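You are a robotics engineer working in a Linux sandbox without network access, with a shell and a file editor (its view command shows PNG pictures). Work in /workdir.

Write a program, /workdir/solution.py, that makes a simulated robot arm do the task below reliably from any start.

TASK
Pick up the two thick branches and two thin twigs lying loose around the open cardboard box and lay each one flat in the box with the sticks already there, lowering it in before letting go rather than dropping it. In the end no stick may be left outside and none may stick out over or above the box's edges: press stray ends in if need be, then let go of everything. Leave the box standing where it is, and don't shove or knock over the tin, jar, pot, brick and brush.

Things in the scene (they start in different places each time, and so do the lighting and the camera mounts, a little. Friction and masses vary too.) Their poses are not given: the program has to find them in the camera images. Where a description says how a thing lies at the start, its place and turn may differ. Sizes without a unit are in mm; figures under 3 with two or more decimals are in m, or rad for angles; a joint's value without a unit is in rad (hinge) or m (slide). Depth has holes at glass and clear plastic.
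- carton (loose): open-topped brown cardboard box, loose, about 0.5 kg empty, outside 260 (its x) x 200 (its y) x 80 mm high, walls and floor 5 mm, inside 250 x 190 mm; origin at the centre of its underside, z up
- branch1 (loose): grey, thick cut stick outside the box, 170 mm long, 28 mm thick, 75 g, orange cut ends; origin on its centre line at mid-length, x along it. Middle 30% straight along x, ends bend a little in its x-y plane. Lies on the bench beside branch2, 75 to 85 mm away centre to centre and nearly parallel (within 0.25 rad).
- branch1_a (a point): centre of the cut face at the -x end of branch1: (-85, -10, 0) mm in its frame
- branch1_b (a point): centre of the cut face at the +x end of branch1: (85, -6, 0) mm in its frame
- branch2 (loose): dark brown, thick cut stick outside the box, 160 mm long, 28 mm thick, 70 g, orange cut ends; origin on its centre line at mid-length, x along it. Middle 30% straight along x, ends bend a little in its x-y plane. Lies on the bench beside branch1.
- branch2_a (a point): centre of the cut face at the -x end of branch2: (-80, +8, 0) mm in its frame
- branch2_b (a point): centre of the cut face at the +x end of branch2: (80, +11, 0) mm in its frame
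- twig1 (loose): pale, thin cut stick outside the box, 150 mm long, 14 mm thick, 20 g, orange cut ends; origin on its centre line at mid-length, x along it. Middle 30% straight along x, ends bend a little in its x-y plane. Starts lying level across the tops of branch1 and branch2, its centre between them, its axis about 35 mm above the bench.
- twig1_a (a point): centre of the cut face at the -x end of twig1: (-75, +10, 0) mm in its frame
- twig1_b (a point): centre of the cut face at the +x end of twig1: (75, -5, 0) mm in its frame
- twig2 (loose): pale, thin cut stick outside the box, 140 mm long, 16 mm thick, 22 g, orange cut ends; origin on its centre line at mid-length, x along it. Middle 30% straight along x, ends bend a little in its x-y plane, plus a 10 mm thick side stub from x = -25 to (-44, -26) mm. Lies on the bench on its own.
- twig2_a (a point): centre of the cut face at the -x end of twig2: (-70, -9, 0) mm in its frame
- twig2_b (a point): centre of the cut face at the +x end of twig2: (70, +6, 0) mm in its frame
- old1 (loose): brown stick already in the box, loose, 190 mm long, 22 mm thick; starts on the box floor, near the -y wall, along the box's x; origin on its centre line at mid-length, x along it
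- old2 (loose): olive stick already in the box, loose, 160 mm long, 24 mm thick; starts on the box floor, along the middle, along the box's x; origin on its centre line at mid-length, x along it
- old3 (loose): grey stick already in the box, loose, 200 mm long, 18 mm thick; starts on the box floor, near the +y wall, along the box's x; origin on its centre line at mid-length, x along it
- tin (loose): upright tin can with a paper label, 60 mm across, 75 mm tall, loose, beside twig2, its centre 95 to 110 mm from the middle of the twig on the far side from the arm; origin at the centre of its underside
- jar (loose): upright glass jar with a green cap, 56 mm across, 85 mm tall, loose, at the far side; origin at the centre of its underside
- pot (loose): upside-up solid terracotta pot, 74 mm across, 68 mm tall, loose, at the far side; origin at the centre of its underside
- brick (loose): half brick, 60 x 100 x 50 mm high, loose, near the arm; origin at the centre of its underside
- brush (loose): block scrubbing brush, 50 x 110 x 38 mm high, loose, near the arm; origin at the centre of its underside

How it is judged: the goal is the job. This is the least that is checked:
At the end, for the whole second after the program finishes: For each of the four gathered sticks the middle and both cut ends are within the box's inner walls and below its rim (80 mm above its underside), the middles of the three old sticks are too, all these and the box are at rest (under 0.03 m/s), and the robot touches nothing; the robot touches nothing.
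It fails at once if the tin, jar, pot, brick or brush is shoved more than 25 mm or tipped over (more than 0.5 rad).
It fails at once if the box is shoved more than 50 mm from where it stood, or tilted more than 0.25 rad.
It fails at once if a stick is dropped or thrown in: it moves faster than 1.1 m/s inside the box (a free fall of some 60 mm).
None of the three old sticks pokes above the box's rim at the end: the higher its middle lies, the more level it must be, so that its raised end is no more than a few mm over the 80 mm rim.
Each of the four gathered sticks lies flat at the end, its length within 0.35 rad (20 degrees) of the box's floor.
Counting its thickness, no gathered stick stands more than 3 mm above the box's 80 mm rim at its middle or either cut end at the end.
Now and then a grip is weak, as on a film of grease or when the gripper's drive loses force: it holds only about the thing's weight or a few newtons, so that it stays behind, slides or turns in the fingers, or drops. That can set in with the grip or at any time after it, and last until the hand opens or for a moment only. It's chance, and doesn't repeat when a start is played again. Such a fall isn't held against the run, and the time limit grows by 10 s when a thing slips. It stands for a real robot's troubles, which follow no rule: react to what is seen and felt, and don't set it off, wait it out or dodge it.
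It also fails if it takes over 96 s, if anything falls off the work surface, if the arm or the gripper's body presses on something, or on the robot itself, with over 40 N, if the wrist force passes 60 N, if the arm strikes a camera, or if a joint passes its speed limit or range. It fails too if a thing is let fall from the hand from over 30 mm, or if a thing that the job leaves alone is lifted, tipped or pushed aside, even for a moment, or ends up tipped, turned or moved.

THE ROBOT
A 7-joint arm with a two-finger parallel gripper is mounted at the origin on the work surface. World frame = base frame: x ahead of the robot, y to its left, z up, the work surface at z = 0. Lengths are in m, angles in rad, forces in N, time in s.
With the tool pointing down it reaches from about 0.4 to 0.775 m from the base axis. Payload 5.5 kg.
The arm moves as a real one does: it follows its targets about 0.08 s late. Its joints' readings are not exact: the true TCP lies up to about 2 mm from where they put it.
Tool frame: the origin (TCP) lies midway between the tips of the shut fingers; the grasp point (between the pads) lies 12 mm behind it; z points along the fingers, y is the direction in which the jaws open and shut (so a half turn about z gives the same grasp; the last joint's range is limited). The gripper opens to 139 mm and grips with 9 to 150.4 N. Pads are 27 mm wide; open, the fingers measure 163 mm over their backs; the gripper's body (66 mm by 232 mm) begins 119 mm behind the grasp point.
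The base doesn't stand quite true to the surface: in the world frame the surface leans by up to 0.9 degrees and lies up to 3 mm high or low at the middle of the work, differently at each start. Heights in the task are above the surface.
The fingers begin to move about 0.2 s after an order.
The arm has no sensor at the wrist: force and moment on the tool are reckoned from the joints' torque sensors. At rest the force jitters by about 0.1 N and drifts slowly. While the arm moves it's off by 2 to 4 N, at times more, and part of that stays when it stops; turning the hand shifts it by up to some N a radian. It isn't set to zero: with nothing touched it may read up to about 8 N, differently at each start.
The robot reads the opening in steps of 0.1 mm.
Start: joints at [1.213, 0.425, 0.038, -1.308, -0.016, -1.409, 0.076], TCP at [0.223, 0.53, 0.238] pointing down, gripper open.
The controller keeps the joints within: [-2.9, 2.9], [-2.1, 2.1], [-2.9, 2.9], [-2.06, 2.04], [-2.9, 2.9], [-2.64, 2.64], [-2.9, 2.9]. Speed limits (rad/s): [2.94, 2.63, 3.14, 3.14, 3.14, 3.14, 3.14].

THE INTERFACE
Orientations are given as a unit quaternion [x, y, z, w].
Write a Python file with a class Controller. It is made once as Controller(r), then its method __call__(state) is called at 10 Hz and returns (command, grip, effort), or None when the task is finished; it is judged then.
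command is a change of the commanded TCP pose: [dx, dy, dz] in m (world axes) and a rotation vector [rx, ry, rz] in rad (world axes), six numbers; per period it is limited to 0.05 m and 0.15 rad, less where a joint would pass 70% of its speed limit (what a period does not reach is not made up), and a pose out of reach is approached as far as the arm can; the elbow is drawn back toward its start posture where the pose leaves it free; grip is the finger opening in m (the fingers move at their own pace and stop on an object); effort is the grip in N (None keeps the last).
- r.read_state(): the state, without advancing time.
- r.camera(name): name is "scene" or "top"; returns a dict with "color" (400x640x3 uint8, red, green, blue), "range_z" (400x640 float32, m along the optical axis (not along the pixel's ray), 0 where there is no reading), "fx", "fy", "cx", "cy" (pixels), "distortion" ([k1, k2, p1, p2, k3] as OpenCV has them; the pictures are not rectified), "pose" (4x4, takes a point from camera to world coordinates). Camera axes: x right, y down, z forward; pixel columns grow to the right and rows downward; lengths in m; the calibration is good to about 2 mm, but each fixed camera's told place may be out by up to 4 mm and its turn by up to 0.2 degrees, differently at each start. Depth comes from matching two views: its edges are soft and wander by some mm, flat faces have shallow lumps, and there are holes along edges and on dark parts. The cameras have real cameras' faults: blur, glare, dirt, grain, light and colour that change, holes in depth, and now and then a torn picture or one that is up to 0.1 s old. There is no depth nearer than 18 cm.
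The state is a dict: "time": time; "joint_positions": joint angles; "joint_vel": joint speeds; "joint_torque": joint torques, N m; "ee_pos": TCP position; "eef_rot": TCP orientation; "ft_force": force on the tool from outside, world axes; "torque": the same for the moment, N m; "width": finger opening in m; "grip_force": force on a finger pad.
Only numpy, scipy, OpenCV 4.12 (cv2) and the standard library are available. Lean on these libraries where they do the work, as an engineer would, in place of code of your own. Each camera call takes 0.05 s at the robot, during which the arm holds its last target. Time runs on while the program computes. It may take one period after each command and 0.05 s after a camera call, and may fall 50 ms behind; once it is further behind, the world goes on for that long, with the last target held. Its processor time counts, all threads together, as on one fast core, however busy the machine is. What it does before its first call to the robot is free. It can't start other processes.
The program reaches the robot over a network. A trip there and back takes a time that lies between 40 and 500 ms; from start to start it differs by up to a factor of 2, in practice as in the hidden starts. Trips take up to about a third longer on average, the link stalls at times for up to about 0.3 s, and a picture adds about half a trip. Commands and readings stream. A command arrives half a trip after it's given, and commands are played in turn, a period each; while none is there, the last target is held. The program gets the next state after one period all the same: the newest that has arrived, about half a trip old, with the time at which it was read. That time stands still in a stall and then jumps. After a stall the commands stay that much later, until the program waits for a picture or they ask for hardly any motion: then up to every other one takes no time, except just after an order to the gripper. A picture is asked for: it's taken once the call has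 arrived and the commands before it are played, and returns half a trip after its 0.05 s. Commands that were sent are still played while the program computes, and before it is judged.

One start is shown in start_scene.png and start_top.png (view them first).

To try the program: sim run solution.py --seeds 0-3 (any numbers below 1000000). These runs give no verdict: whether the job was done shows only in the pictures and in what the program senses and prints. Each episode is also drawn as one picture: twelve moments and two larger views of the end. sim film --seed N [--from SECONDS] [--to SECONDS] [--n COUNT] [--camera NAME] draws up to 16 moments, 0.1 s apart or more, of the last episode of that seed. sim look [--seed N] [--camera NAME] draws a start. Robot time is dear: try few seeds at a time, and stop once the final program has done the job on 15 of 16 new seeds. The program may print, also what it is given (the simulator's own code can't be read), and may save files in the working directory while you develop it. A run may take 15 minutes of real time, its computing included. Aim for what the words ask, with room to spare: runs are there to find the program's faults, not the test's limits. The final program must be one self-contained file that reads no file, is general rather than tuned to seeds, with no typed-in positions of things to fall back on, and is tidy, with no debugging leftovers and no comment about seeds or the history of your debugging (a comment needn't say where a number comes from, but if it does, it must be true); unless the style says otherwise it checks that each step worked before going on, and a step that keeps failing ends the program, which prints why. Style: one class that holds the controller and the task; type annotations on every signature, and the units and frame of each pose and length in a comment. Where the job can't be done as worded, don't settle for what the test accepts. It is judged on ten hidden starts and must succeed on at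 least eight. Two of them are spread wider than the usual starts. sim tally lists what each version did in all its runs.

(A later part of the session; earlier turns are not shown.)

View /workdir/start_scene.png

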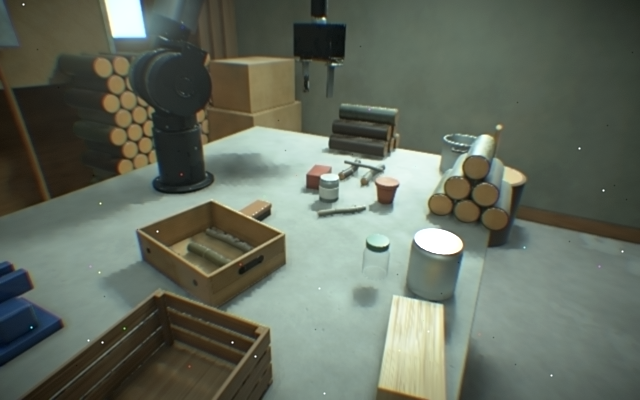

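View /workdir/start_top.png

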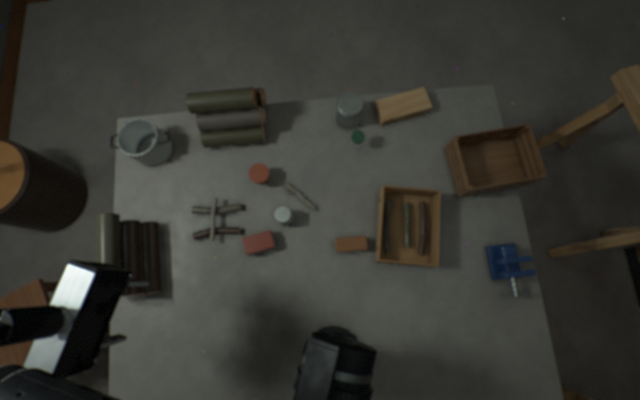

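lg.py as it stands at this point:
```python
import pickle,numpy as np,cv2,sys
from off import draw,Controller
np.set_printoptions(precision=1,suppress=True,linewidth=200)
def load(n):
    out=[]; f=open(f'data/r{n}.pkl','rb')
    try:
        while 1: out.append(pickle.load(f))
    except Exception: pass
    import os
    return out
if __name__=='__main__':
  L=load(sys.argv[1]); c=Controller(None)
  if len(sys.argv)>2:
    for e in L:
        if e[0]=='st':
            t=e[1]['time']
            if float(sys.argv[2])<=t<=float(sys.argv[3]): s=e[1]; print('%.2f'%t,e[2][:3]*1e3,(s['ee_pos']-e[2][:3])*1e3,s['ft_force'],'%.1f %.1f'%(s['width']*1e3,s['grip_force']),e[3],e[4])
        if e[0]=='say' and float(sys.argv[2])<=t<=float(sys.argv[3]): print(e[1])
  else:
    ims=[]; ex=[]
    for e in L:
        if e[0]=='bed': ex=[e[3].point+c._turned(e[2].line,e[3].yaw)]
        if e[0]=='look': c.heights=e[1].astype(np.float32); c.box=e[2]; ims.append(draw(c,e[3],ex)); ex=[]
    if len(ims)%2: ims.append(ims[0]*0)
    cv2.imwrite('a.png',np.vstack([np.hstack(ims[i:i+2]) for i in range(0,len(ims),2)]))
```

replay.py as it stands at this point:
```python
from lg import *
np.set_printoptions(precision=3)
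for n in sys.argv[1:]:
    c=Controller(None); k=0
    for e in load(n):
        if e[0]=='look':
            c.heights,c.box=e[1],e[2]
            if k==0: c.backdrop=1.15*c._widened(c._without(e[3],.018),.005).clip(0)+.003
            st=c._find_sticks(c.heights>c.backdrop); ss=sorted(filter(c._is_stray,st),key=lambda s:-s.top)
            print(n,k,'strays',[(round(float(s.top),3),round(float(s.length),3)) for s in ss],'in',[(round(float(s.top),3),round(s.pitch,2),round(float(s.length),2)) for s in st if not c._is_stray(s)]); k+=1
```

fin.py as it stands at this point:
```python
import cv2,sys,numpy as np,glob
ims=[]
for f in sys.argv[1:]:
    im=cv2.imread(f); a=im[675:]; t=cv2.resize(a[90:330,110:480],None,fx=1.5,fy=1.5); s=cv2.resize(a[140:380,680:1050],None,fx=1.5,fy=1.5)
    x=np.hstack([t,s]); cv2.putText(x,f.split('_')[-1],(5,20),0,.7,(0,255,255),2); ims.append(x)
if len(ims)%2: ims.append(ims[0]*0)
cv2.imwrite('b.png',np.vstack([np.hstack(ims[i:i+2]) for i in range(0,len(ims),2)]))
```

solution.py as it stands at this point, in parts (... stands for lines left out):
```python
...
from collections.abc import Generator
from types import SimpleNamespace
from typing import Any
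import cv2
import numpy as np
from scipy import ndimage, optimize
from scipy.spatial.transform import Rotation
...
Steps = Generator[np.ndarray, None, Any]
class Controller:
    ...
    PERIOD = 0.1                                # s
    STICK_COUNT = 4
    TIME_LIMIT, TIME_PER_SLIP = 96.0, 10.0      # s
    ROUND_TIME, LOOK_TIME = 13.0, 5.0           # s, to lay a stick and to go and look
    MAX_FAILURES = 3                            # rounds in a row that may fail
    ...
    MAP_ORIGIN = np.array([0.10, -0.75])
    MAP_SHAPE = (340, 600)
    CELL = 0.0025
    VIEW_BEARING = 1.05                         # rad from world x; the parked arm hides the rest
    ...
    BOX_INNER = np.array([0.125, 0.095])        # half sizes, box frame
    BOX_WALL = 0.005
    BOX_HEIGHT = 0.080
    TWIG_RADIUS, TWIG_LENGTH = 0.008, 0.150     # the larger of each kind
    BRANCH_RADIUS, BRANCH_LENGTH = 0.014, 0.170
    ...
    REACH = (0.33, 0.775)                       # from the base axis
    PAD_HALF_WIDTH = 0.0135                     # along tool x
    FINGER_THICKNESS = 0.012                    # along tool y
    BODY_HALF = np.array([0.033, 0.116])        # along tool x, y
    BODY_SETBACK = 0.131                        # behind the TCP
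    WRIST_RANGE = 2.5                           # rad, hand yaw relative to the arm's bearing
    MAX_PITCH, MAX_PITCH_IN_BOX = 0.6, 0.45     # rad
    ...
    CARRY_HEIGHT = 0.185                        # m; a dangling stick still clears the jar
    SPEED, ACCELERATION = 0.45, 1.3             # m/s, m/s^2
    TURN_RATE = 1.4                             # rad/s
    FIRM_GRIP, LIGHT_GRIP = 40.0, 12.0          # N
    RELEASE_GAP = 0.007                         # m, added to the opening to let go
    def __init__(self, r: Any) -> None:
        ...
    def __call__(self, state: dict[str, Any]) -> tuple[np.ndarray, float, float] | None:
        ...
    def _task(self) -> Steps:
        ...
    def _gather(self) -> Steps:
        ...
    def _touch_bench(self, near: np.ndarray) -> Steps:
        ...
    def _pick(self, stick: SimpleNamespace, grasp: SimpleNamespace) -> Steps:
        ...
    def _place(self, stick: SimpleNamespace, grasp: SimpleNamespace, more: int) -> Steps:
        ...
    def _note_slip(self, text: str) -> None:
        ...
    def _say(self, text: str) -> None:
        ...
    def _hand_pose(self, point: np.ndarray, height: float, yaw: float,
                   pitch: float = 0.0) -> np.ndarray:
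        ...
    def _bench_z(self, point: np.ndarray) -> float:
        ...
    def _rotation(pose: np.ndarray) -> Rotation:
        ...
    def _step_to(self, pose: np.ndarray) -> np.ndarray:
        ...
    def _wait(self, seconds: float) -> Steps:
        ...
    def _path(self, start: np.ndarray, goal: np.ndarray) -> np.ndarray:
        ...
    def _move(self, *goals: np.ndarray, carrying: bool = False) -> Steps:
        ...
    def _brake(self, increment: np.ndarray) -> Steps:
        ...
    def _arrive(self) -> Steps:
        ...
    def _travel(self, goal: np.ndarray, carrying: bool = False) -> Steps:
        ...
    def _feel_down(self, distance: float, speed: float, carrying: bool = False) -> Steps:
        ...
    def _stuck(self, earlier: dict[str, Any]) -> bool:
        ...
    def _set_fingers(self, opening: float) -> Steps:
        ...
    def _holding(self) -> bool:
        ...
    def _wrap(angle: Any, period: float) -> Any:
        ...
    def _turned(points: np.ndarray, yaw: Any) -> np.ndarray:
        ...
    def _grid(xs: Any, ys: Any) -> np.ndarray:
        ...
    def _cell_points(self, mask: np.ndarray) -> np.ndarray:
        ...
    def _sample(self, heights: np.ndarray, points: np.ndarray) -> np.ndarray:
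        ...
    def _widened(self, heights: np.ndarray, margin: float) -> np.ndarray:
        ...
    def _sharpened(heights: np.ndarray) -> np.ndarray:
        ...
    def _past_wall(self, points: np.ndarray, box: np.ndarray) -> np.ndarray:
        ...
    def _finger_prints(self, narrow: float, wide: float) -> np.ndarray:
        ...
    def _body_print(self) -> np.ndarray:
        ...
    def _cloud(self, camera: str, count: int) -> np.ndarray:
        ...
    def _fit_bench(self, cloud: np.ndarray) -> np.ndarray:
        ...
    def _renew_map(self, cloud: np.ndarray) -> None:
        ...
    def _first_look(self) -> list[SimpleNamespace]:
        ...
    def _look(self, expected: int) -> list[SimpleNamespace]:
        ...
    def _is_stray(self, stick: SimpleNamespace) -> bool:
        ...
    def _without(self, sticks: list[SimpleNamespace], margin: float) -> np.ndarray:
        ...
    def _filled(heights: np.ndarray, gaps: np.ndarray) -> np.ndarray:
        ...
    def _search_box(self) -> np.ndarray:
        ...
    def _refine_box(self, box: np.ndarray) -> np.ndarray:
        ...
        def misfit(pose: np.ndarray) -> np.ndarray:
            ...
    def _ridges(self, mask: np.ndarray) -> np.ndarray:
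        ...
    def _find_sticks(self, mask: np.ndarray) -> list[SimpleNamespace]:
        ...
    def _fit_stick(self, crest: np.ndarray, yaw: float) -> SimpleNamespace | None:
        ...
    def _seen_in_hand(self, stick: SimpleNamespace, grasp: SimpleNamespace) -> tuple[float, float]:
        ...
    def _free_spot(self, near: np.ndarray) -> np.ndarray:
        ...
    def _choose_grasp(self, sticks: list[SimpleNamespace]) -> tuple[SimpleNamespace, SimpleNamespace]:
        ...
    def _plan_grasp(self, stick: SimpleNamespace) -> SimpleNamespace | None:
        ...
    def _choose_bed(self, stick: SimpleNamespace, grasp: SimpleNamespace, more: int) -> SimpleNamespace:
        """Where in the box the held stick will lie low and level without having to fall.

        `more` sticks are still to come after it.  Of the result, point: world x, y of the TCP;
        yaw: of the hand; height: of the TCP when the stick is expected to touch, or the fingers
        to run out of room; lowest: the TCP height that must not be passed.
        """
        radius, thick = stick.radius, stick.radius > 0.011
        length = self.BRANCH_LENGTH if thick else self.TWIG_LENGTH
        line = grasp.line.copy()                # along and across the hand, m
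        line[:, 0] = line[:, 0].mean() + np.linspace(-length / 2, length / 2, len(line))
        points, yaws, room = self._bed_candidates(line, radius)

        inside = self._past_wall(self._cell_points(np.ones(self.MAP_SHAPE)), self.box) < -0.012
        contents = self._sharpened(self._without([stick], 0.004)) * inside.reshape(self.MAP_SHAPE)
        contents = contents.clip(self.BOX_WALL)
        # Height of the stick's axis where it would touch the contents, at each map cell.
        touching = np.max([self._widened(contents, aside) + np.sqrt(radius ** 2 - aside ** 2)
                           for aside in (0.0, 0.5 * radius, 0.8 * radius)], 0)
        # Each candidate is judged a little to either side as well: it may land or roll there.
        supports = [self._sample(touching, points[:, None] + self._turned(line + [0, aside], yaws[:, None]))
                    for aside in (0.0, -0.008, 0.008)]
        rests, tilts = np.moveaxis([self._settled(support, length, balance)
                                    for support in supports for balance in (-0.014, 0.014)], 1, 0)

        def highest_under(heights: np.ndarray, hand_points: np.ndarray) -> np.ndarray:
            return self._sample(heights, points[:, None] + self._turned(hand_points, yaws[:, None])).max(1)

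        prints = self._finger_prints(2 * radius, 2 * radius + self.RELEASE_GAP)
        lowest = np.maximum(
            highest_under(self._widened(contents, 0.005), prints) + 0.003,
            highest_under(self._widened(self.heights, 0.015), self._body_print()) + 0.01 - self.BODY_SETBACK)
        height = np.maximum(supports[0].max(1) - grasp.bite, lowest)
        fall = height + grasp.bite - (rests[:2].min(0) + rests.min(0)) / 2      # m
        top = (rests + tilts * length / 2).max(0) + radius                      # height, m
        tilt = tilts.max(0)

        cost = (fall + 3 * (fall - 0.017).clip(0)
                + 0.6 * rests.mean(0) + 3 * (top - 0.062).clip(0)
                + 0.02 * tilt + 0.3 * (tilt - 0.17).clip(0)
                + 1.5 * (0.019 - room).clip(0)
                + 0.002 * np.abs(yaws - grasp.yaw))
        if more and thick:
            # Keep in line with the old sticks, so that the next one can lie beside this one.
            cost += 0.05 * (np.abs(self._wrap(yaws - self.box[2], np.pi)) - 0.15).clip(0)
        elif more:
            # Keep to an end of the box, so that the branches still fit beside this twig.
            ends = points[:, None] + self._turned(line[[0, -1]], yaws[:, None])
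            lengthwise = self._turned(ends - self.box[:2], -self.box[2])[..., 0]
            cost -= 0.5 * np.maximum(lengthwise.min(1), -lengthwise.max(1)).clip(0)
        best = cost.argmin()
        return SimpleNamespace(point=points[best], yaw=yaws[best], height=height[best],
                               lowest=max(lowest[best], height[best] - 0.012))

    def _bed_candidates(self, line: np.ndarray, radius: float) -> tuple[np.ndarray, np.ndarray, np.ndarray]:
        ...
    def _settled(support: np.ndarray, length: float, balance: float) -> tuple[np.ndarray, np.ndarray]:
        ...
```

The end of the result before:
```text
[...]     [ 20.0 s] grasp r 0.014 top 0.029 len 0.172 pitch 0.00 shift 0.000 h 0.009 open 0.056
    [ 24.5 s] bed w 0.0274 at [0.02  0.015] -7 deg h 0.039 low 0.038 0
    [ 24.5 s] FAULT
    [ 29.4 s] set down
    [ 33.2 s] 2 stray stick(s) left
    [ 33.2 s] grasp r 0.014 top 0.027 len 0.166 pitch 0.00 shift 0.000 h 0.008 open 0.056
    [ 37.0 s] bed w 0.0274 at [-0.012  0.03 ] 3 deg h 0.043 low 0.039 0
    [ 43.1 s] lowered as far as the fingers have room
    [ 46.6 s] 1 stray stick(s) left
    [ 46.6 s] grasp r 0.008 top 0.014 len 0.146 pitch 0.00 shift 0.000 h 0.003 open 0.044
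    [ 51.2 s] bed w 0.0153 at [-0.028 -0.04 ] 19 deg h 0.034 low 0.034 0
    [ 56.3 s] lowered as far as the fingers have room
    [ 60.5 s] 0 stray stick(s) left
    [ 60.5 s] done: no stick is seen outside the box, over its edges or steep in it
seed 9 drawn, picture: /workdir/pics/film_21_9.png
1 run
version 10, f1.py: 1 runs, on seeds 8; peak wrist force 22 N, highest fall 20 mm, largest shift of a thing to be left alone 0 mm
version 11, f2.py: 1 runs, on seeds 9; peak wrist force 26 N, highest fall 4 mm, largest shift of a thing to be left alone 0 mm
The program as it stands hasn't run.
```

```bash
cd /workdir; python3 lg.py 9 3 10.7 | cut -c1-100 | awk 'NR%2'; python3 replay.py 9 10; python3 - <<'E'
from lg import *
c=Controller(None); rows=[]
for n in (9,10):
    ims=[]
    for e in load(n):
        if e[0]=='look':
            i,j=np.rint((e[2][:2]-c.MAP_ORIGIN)/c.CELL).astype(int)
            ims.append(cv2.resize(cv2.applyColorMap(np.clip((e[1][i-70:i+70,j-60:j+60]+.005)/.1*255,0,255).astype(np.uint8),cv2.COLORMAP_TURBO),None,fx=3,fy=3,interpolation=0)[::-1,::-1])
    rows.append(np.hstack(ims[:5]))
cv2.imwrite('a.png',np.vstack(rows))
E
python3 fin.py pics/film_20_8.png pics/film_21_9.png
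```

View /workdir/a.png

View /workdir/b.png

```text
3.02 [484.8 -87.8 242.4] [ 21.2 112.8   0.7] [-1.4  3.6  3. ] 10.0 0.0 0.01 40.0
3.23 [482.5 -95.  242.4] [12.7 46.5  0.8] [-0.1  1.8  2.2] 10.0 0.0 0.01 40.0
3.43 [482.5 -95.  242.4] [2.5 8.1 0.7] [-2.3  3.9  2.7] 10.0 0.0 0.01 40.0
3.64 [482.5 -95.  219.5] [ 0.   0.  23.6] [-0.9  4.7  2.1] 10.0 0.0 0.01 40.0
3.83 [482.5 -95.  166.1] [ 0.8  1.6 76.5] [-0.4  4.5  4.1] 10.0 0.0 0.01 40.0
4.03 [482.5 -95.   89.9] [  1.3   0.6 133.3] [-1.9  4.2  5.3] 10.0 0.0 0.01 40.0
4.23 [482.5 -95.   36.5] [  1.8   0.2 135.8] [-2.2  4.5  5.6] 10.0 0.0 0.01 40.0
4.43 [482.5 -95.   13.6] [ 1.2  0.7 83.4] [-0.7  3.9  1.7] 10.0 0.0 0.01 40.0
4.63 [482.5 -95.   13.6] [-0.9  0.5 25.7] [-1.2  4.5  1.9] 10.0 0.0 0.01 40.0
4.84 [482.5 -95.   11.6] [-1.   0.4  2.6] [-0.7  5.2  1. ] 10.0 0.0 0.01 40.0
5.03 [482.5 -95.    9.1] [0.7 0.6 5.5] [-1.5  4.8  3.3] 10.0 0.0 0.01 40.0
5.23 [482.5 -95.    8.4] [1.3 0.5 5.5] [-1.3  4.3  4.2] 10.0 0.0 0.01 40.0
5.43 [482.5 -95.    8.1] [0.4 0.4 2. ] [-1.2  4.   4.4] 10.0 0.0 0.01 40.0
5.64 [482.5 -95.    7.8] [0.3 0.3 1.2] [-0.7  4.4  3.9] 10.0 0.0 0.01 40.0
5.83 [482.5 -95.    7.1] [-0.1  0.3  1.1] [-0.7  4.   3.7] 10.0 0.0 0.01 40.0
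6.03 [482.5 -95.    6.7] [-0.1  0.3  1.2] [-1.   3.6  3.9] 10.0 0.0 0.01 40.0
6.24 [482.5 -95.    6.4] [0.2 0.3 1.2] [-0.8  3.1  3.7] 10.0 0.0 0.01 40.0
6.43 [482.5 -95.    6. ] [0.2 0.3 1.2] [-0.9  3.5  3.9] 10.0 0.0 0.01 40.0
6.63 [482.5 -95.    5.9] [0.3 0.3 1.3] [-0.9  3.2  3.7] 10.0 0.0 0.01 40.0
6.84 [482.5 -95.    5.3] [0.2 0.3 1.3] [-0.7  3.2  3.4] 10.0 0.0 0.01 40.0
7.03 [482.5 -95.    5.2] [0.3 0.3 1.3] [-0.6  3.5  3.5] 10.0 0.0 0.01 40.0
7.23 [482.5 -95.    4.7] [0.2 0.3 1.3] [-0.6  3.2  3.3] 10.0 0.0 0.01 40.0
7.43 [482.5 -95.    4.5] [0.2 0.3 1.3] [-0.8  3.2  3.4] 10.0 0.0 0.01 40.0
7.64 [482.5 -95.    4.1] [0.3 0.3 1.3] [-0.8  3.7  3.8] 10.0 0.0 0.01 40.0
7.83 [482.5 -95.    3.7] [0.2 0.3 1.3] [-0.9  3.6  4. ] 10.0 0.0 0.01 40.0
8.03 [482.5 -95.    3.5] [0.3 0.3 1.3] [-0.9  3.5  4.2] 10.0 0.0 0.01 40.0
8.23 [482.5 -95.    3. ] [0.2 0.3 1.3] [-1.   3.1  4.1] 10.0 0.0 0.01 40.0
8.44 [482.5 -95.    2.8] [0.2 0.3 1.3] [-1.   3.2  4.2] 10.0 0.0 0.01 40.0
8.63 [482.5 -95.    2.4] [0.3 0.3 1.3] [-1.1  3.1  4.4] 10.0 0.0 0.01 40.0
8.83 [482.5 -95.    2.1] [0.2 0.3 1.3] [-1.2  3.6  4.4] 10.0 0.0 0.01 40.0
9.03 [482.5 -95.    1.7] [0.2 0.3 1.3] [-0.7  3.6  4. ] 10.0 0.0 0.01 40.0
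9.24 [482.5 -95.    1.3] [0.2 0.3 1.3] [-0.7  3.4  4.1] 10.0 0.0 0.01 40.0
9.43 [482.5 -95.    1. ] [0.2 0.3 1.3] [-1.1  3.9  4.2] 10.0 0.0 0.01 40.0
9.63 [482.5 -95.    0.7] [0.3 0.3 1.3] [-1.3  4.2  3.8] 10.0 0.0 0.01 40.0
9.84 [482.5 -95.    0.4] [0.3 0.3 1.3] [-1.1  4.2  4.1] 10.0 0.0 0.01 40.0
10.04 [482.5 -95.    0.1] [0.3 0.3 1.3] [-1.5  4.2  3.9] 10.0 0.0 0.01 40.0
10.23 [482.5 -95.   -0.2] [0.3 0.3 1.3] [-1.8  4.2  4.1] 10.0 0.0 0.01 40.0
10.43 [482.5 -95.    1.9] [ 0.3  0.3 -1. ] [-3.6  5.9 16.5] 10.0 6.1 0.01 40.0
grasp r 0.008 top 0.040 len 0.146 pitch 0.00 shift 0.000 h 0.026 open 0.044
10.64 [482.5 -95.   28.1] [  0.3   0.3 -27.2] [-4.8  6.8 24.8] 10.0 10.3 0.044 40.0
9 0 strays [(0.04, 0.144), (0.028, 0.168), (0.027, 0.162), (0.015, 0.144)] in []
9 1 strays [(0.028, 0.168), (0.027, 0.162), (0.015, 0.144)] in [(0.038, 0.08, 0.17)]
9 2 strays [(0.027, 0.164), (0.014, 0.146)] in [(0.047, -0.29, 0.18), (0.042, 0.0, 0.17)]
9 3 strays [(0.014, 0.142)] in [(0.032, 0.0, 0.17), (0.034, 0.0, 0.16)]
9 4 strays [(0.015, 0.142)] in [(0.032, 0.0, 0.17), (0.033, 0.0, 0.17)]
9 5 strays [] in [(0.047, 0.0, 0.13), (0.032, 0.0, 0.17)]
10 0 strays [(0.042, 0.146), (0.03, 0.172), (0.026, 0.166), (0.014, 0.144)] in []
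10 1 strays [(0.029, 0.172), (0.027, 0.166), (0.014, 0.144)] in [(0.039, 0.0, 0.16)]
10 2 strays [(0.027, 0.166), (0.014, 0.144)] in [(0.034, 0.0, 0.17), (0.026, 0.17, 0.18)]
10 3 strays [(0.014, 0.146)] in [(0.039, 0.09, 0.16)]
10 4 strays [] in [(0.04, -0.09, 0.2)]
```

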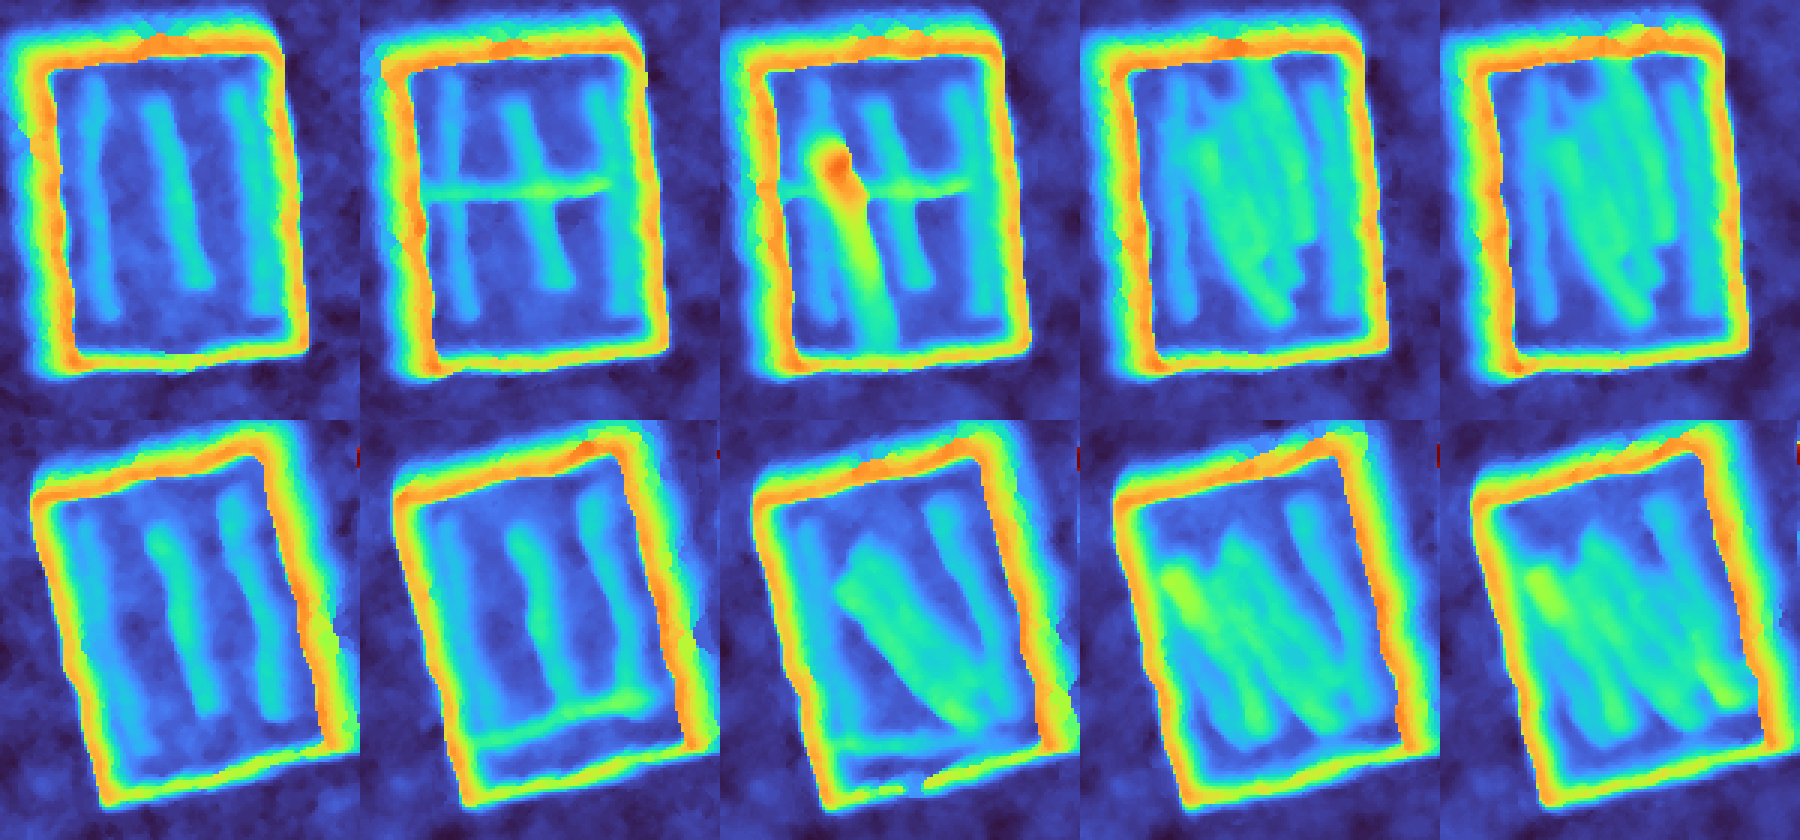

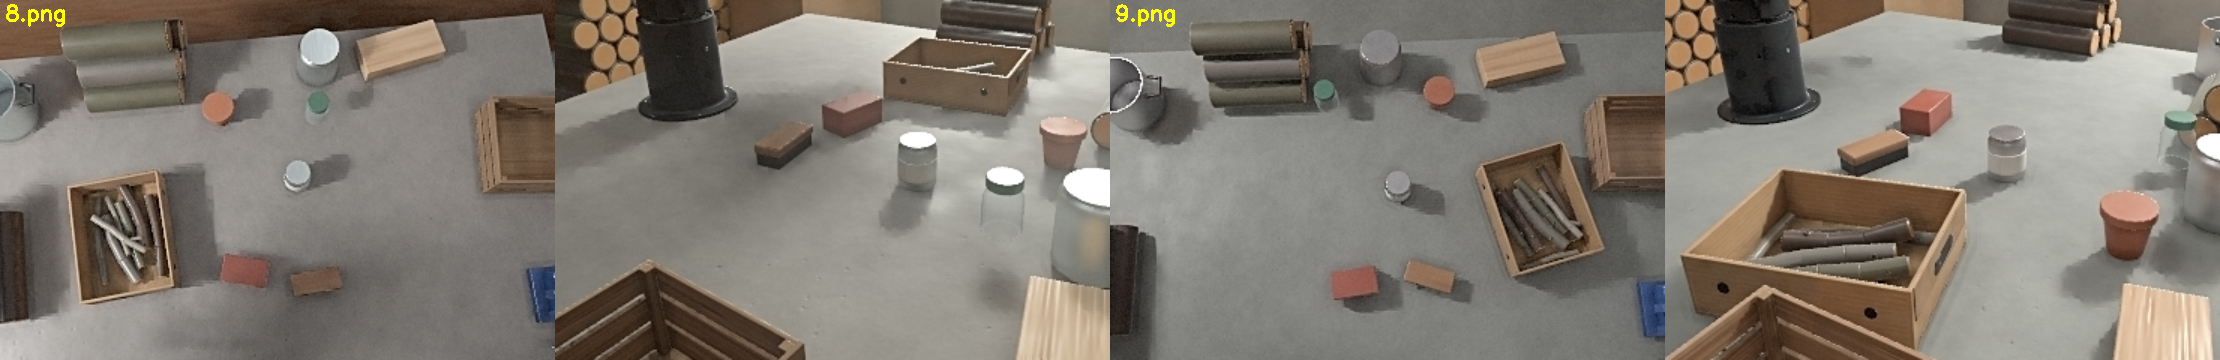

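```bash
cd /workdir; python3 - <<'E'
s=open('solution.py').read()
def rep(a,b):
    global s
    assert s.count(a)==1,a
    s=s.replace(a,b)
rep("""        # Each candidate is judged a little to either side as well: it may land or roll there.
""","""        # Each candidate is also judged 8 mm to either side, where it may land, and 20 mm to
        # either side, where it may roll if that is downhill.
""")
rep("for aside in (0.0, -0.008, 0.008)]","for aside in (0.0, -0.008, 0.008, -0.02, 0.02)]")
rep("""
        def highest_under""","""        rolls = rests[6:] < rests[:2].min(0) - 0.003
        tops = rests + tilts * length / 2 + radius                              # height, m
        top = np.vstack([tops[:6], tops[6:] * rolls]).max(0)
        tilt = np.vstack([tilts[:6], tilts[6:] * rolls]).max(0)
        rests = rests[:6]

        def highest_under""")
rep("""        top = (rests + tilts * length / 2).max(0) + radius                      # height, m
        tilt = tilts.max(0)
""","")
open('solution.py','w').write(s)
E
cat > beds.py <<'E'
from lg import *
import time
np.set_printoptions(precision=3)
for n in sys.argv[1:]:
    c=Controller(None); k=3
    for e in load(n):
        if e[0]=='look': c.heights,c.box=e[1],e[2]; k=len(e[3])-1
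        if e[0]=='bed':
            t=time.process_time(); b=c._choose_bed(e[1],e[2],k)
            f=lambda b:'%s %4.0f h%.3f'%(c._turned(b.point-c.box[:2],-c.box[2]),np.degrees(c._wrap(b.yaw-c.box[2],np.pi)),b.height)
            print(n,k,'was',f(e[3]),'now',f(b),'%.2f'%(time.process_time()-t))
E
OMP_NUM_THREADS=1 python3 beds.py 3 4 5 6 9 10
(cat solution.py dev_tail.py fault_tail.py; echo "FAULTS={2:(0.094,-0.064,0.785,0.078),4:(0.0,-0.145,1.57,0.05)}; SKEW={}") > f1.py; sim run f1.py --seeds 10
```

```text
3 3 was [ 0.088 -0.   ]  -90 h0.027 now [ 0.088 -0.   ]  -90 h0.027 0.22
3 2 was [ 0.008 -0.05 ]   -2 h0.036 now [ 0.   -0.05]   -2 h0.037 0.11
3 1 was [0.016 0.05 ]   -2 h0.033 now [0.016 0.05 ]   -2 h0.033 0.11
3 0 was [0.008 0.005]  -49 h0.038 now [0.008 0.005]  -49 h0.038 0.19
4 3 was [ 0.088 -0.   ]  -87 h0.023 now [ 0.088 -0.   ]  -87 h0.023 0.20
4 2 was [-0.02  -0.025]    5 h0.035 now [-0.02  -0.025]    5 h0.037 0.10
4 1 was [-0.02   0.045]    1 h0.032 now [-0.02  0.04]    6 h0.031 0.10
4 0 was [-0.028 -0.   ]   77 h0.036 now [-0.028 -0.   ]   77 h0.036 0.19
5 3 was [ 0.088 -0.   ]   87 h0.025 now [ 0.088 -0.   ]   87 h0.025 0.23
5 2 was [-0.004 -0.045]    5 h0.033 now [-0.004 -0.045]    5 h0.033 0.13
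5 1 was [-0.004  0.015]    5 h0.036 now [-0.012  0.045]  -11 h0.030 0.13
5 0 was [0.024 0.005]  -10 h0.032 now [0.024 0.005]  -10 h0.032 0.23
6 3 was [-0.088 -0.   ]  -89 h0.030 now [-0.088 -0.   ]  -89 h0.030 0.20
6 2 was [0.016 0.045]    9 h0.030 now [0.016 0.045]    9 h0.030 0.10
6 2 was [ 0.   -0.04]    9 h0.032 now [ 0.   -0.04]    9 h0.032 0.10
6 0 was [ 0. -0.]  -12 h0.033 now [ 0. -0.]  -12 h0.033 0.19
6 0 was [ 0.004 -0.   ]  -12 h0.033 now [ 0.004 -0.   ]  -12 h0.033 0.18
9 3 was [ 0.088 -0.   ]  -88 h0.031 now [ 0.088 -0.   ]  -88 h0.031 0.19
9 2 was [-0.024  0.05 ]   -1 h0.041 now [-0.024  0.05 ]   -1 h0.041 0.10
9 1 was [-0.02  -0.005]  -11 h0.054 now [-0.02  -0.005]  -11 h0.054 0.10
9 0 was [0.    0.015]   40 h0.037 now [0.    0.015]   40 h0.037 0.19
9 0 was [0.012 0.02 ]   40 h0.037 now [0.008 0.015]   40 h0.036 0.18
10 3 was [-0.08 -0.  ]  -79 h0.033 now [-0.08 -0.  ]  -79 h0.033 0.20
10 2 was [0.02  0.015]   -7 h0.039 now [0.02  0.015]   -7 h0.039 0.11
10 1 was [-0.012  0.03 ]    3 h0.043 now [-0.02  0.04]    3 h0.040 0.11
10 0 was [-0.028 -0.04 ]   19 h0.034 now [-0.012 -0.035]   24 h0.035 0.19
seed 10: ran (103.38 s, 0.62 s of it while the program computed)
  peaks (forces smoothed over 0.04 s; joint_speed as a share of its limit): {'wrist_N': 22.84, 'joint_speed': 0.43}
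  printed:
    log 11
    [  6.9 s] bench touched +2.0 mm from where it was seen
    [  6.9 s] grasp r 0.008 top 0.039 len 0.148 pitch 0.00 shift 0.000 h 0.025 open 0.044
    [ 11.3 s] bed w 0.0132 at [-0.084 -0.   ] -88 deg h 0.032 low 0.032 0
    [ 17.1 s] lowered as far as the fingers have room
    [ 20.7 s] 3 stray stick(s) left
    [ 20.7 s] grasp r 0.014 top 0.028 len 0.156 pitch 0.00 shift 0.000 h 0.008 open 0.056
    [ 24.4 s] bed w 0.0275 at [-0.004  0.05 ] -1 deg h 0.032 low 0.028 0
    [ 24.4 s] FAULT
    [ 29.2 s] set down
    [ 33.2 s] 3 stray stick(s) left
    [ 33.2 s] grasp r 0.008 top 0.116 len 0.150 pitch 0.00 shift 0.000 h 0.102 open 0.044
    [ 40.5 s] bed w 0.0154 at [-0.084 -0.   ] -89 deg h 0.033 low 0.033 0
    [ 41.0 s] the stick slipped out of the fingers
    [ 44.1 s] 3 stray stick(s) left
    [ 44.1 s] grasp r 0.014 top 0.109 len 0.150 pitch 0.00 shift 0.000 h 0.089 open 0.056
    [ 52.0 s] bed w 0.0274 at [-0.016  0.04 ] -1 deg h 0.032 low 0.032 0
    [ 52.0 s] FAULT
    [ 56.3 s] set down
    [ 60.3 s] 3 stray stick(s) left
    [ 60.3 s] grasp r 0.014 top 0.028 len 0.160 pitch 0.00 shift 0.000 h 0.008 open 0.056
    [ 66.3 s] bed w 0.0274 at [-0.012  0.05 ] -1 deg h 0.030 low 0.029 0
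    [ 71.6 s] lowered as far as the fingers have room
    [ 75.1 s] 2 stray stick(s) left
    [ 75.1 s] grasp r 0.014 top 0.028 len 0.174 pitch 0.00 shift 0.000 h 0.008 open 0.056
    [ 79.0 s] bed w 0.0274 at [ 0.004 -0.045] -1 deg h 0.036 low 0.036 0
    [ 84.3 s] set down
    [ 88.0 s] 1 stray stick(s) left
    [ 88.0 s] grasp r 0.008 top 0.015 len 0.142 pitch 0.00 shift 0.000 h 0.003 open 0.036
    [ 92.8 s] bed w 0.0153 at [0.    0.025] -32 deg h 0.036 low 0.036 0
    [ 97.7 s] lowered as far as the fingers have room
    [101.4 s] 0 stray stick(s) left
    [101.4 s] done: no stick is seen outside the box, over its edges or steep in it
seed 10 drawn, picture: /workdir/pics/film_22_10.png
1 run
```

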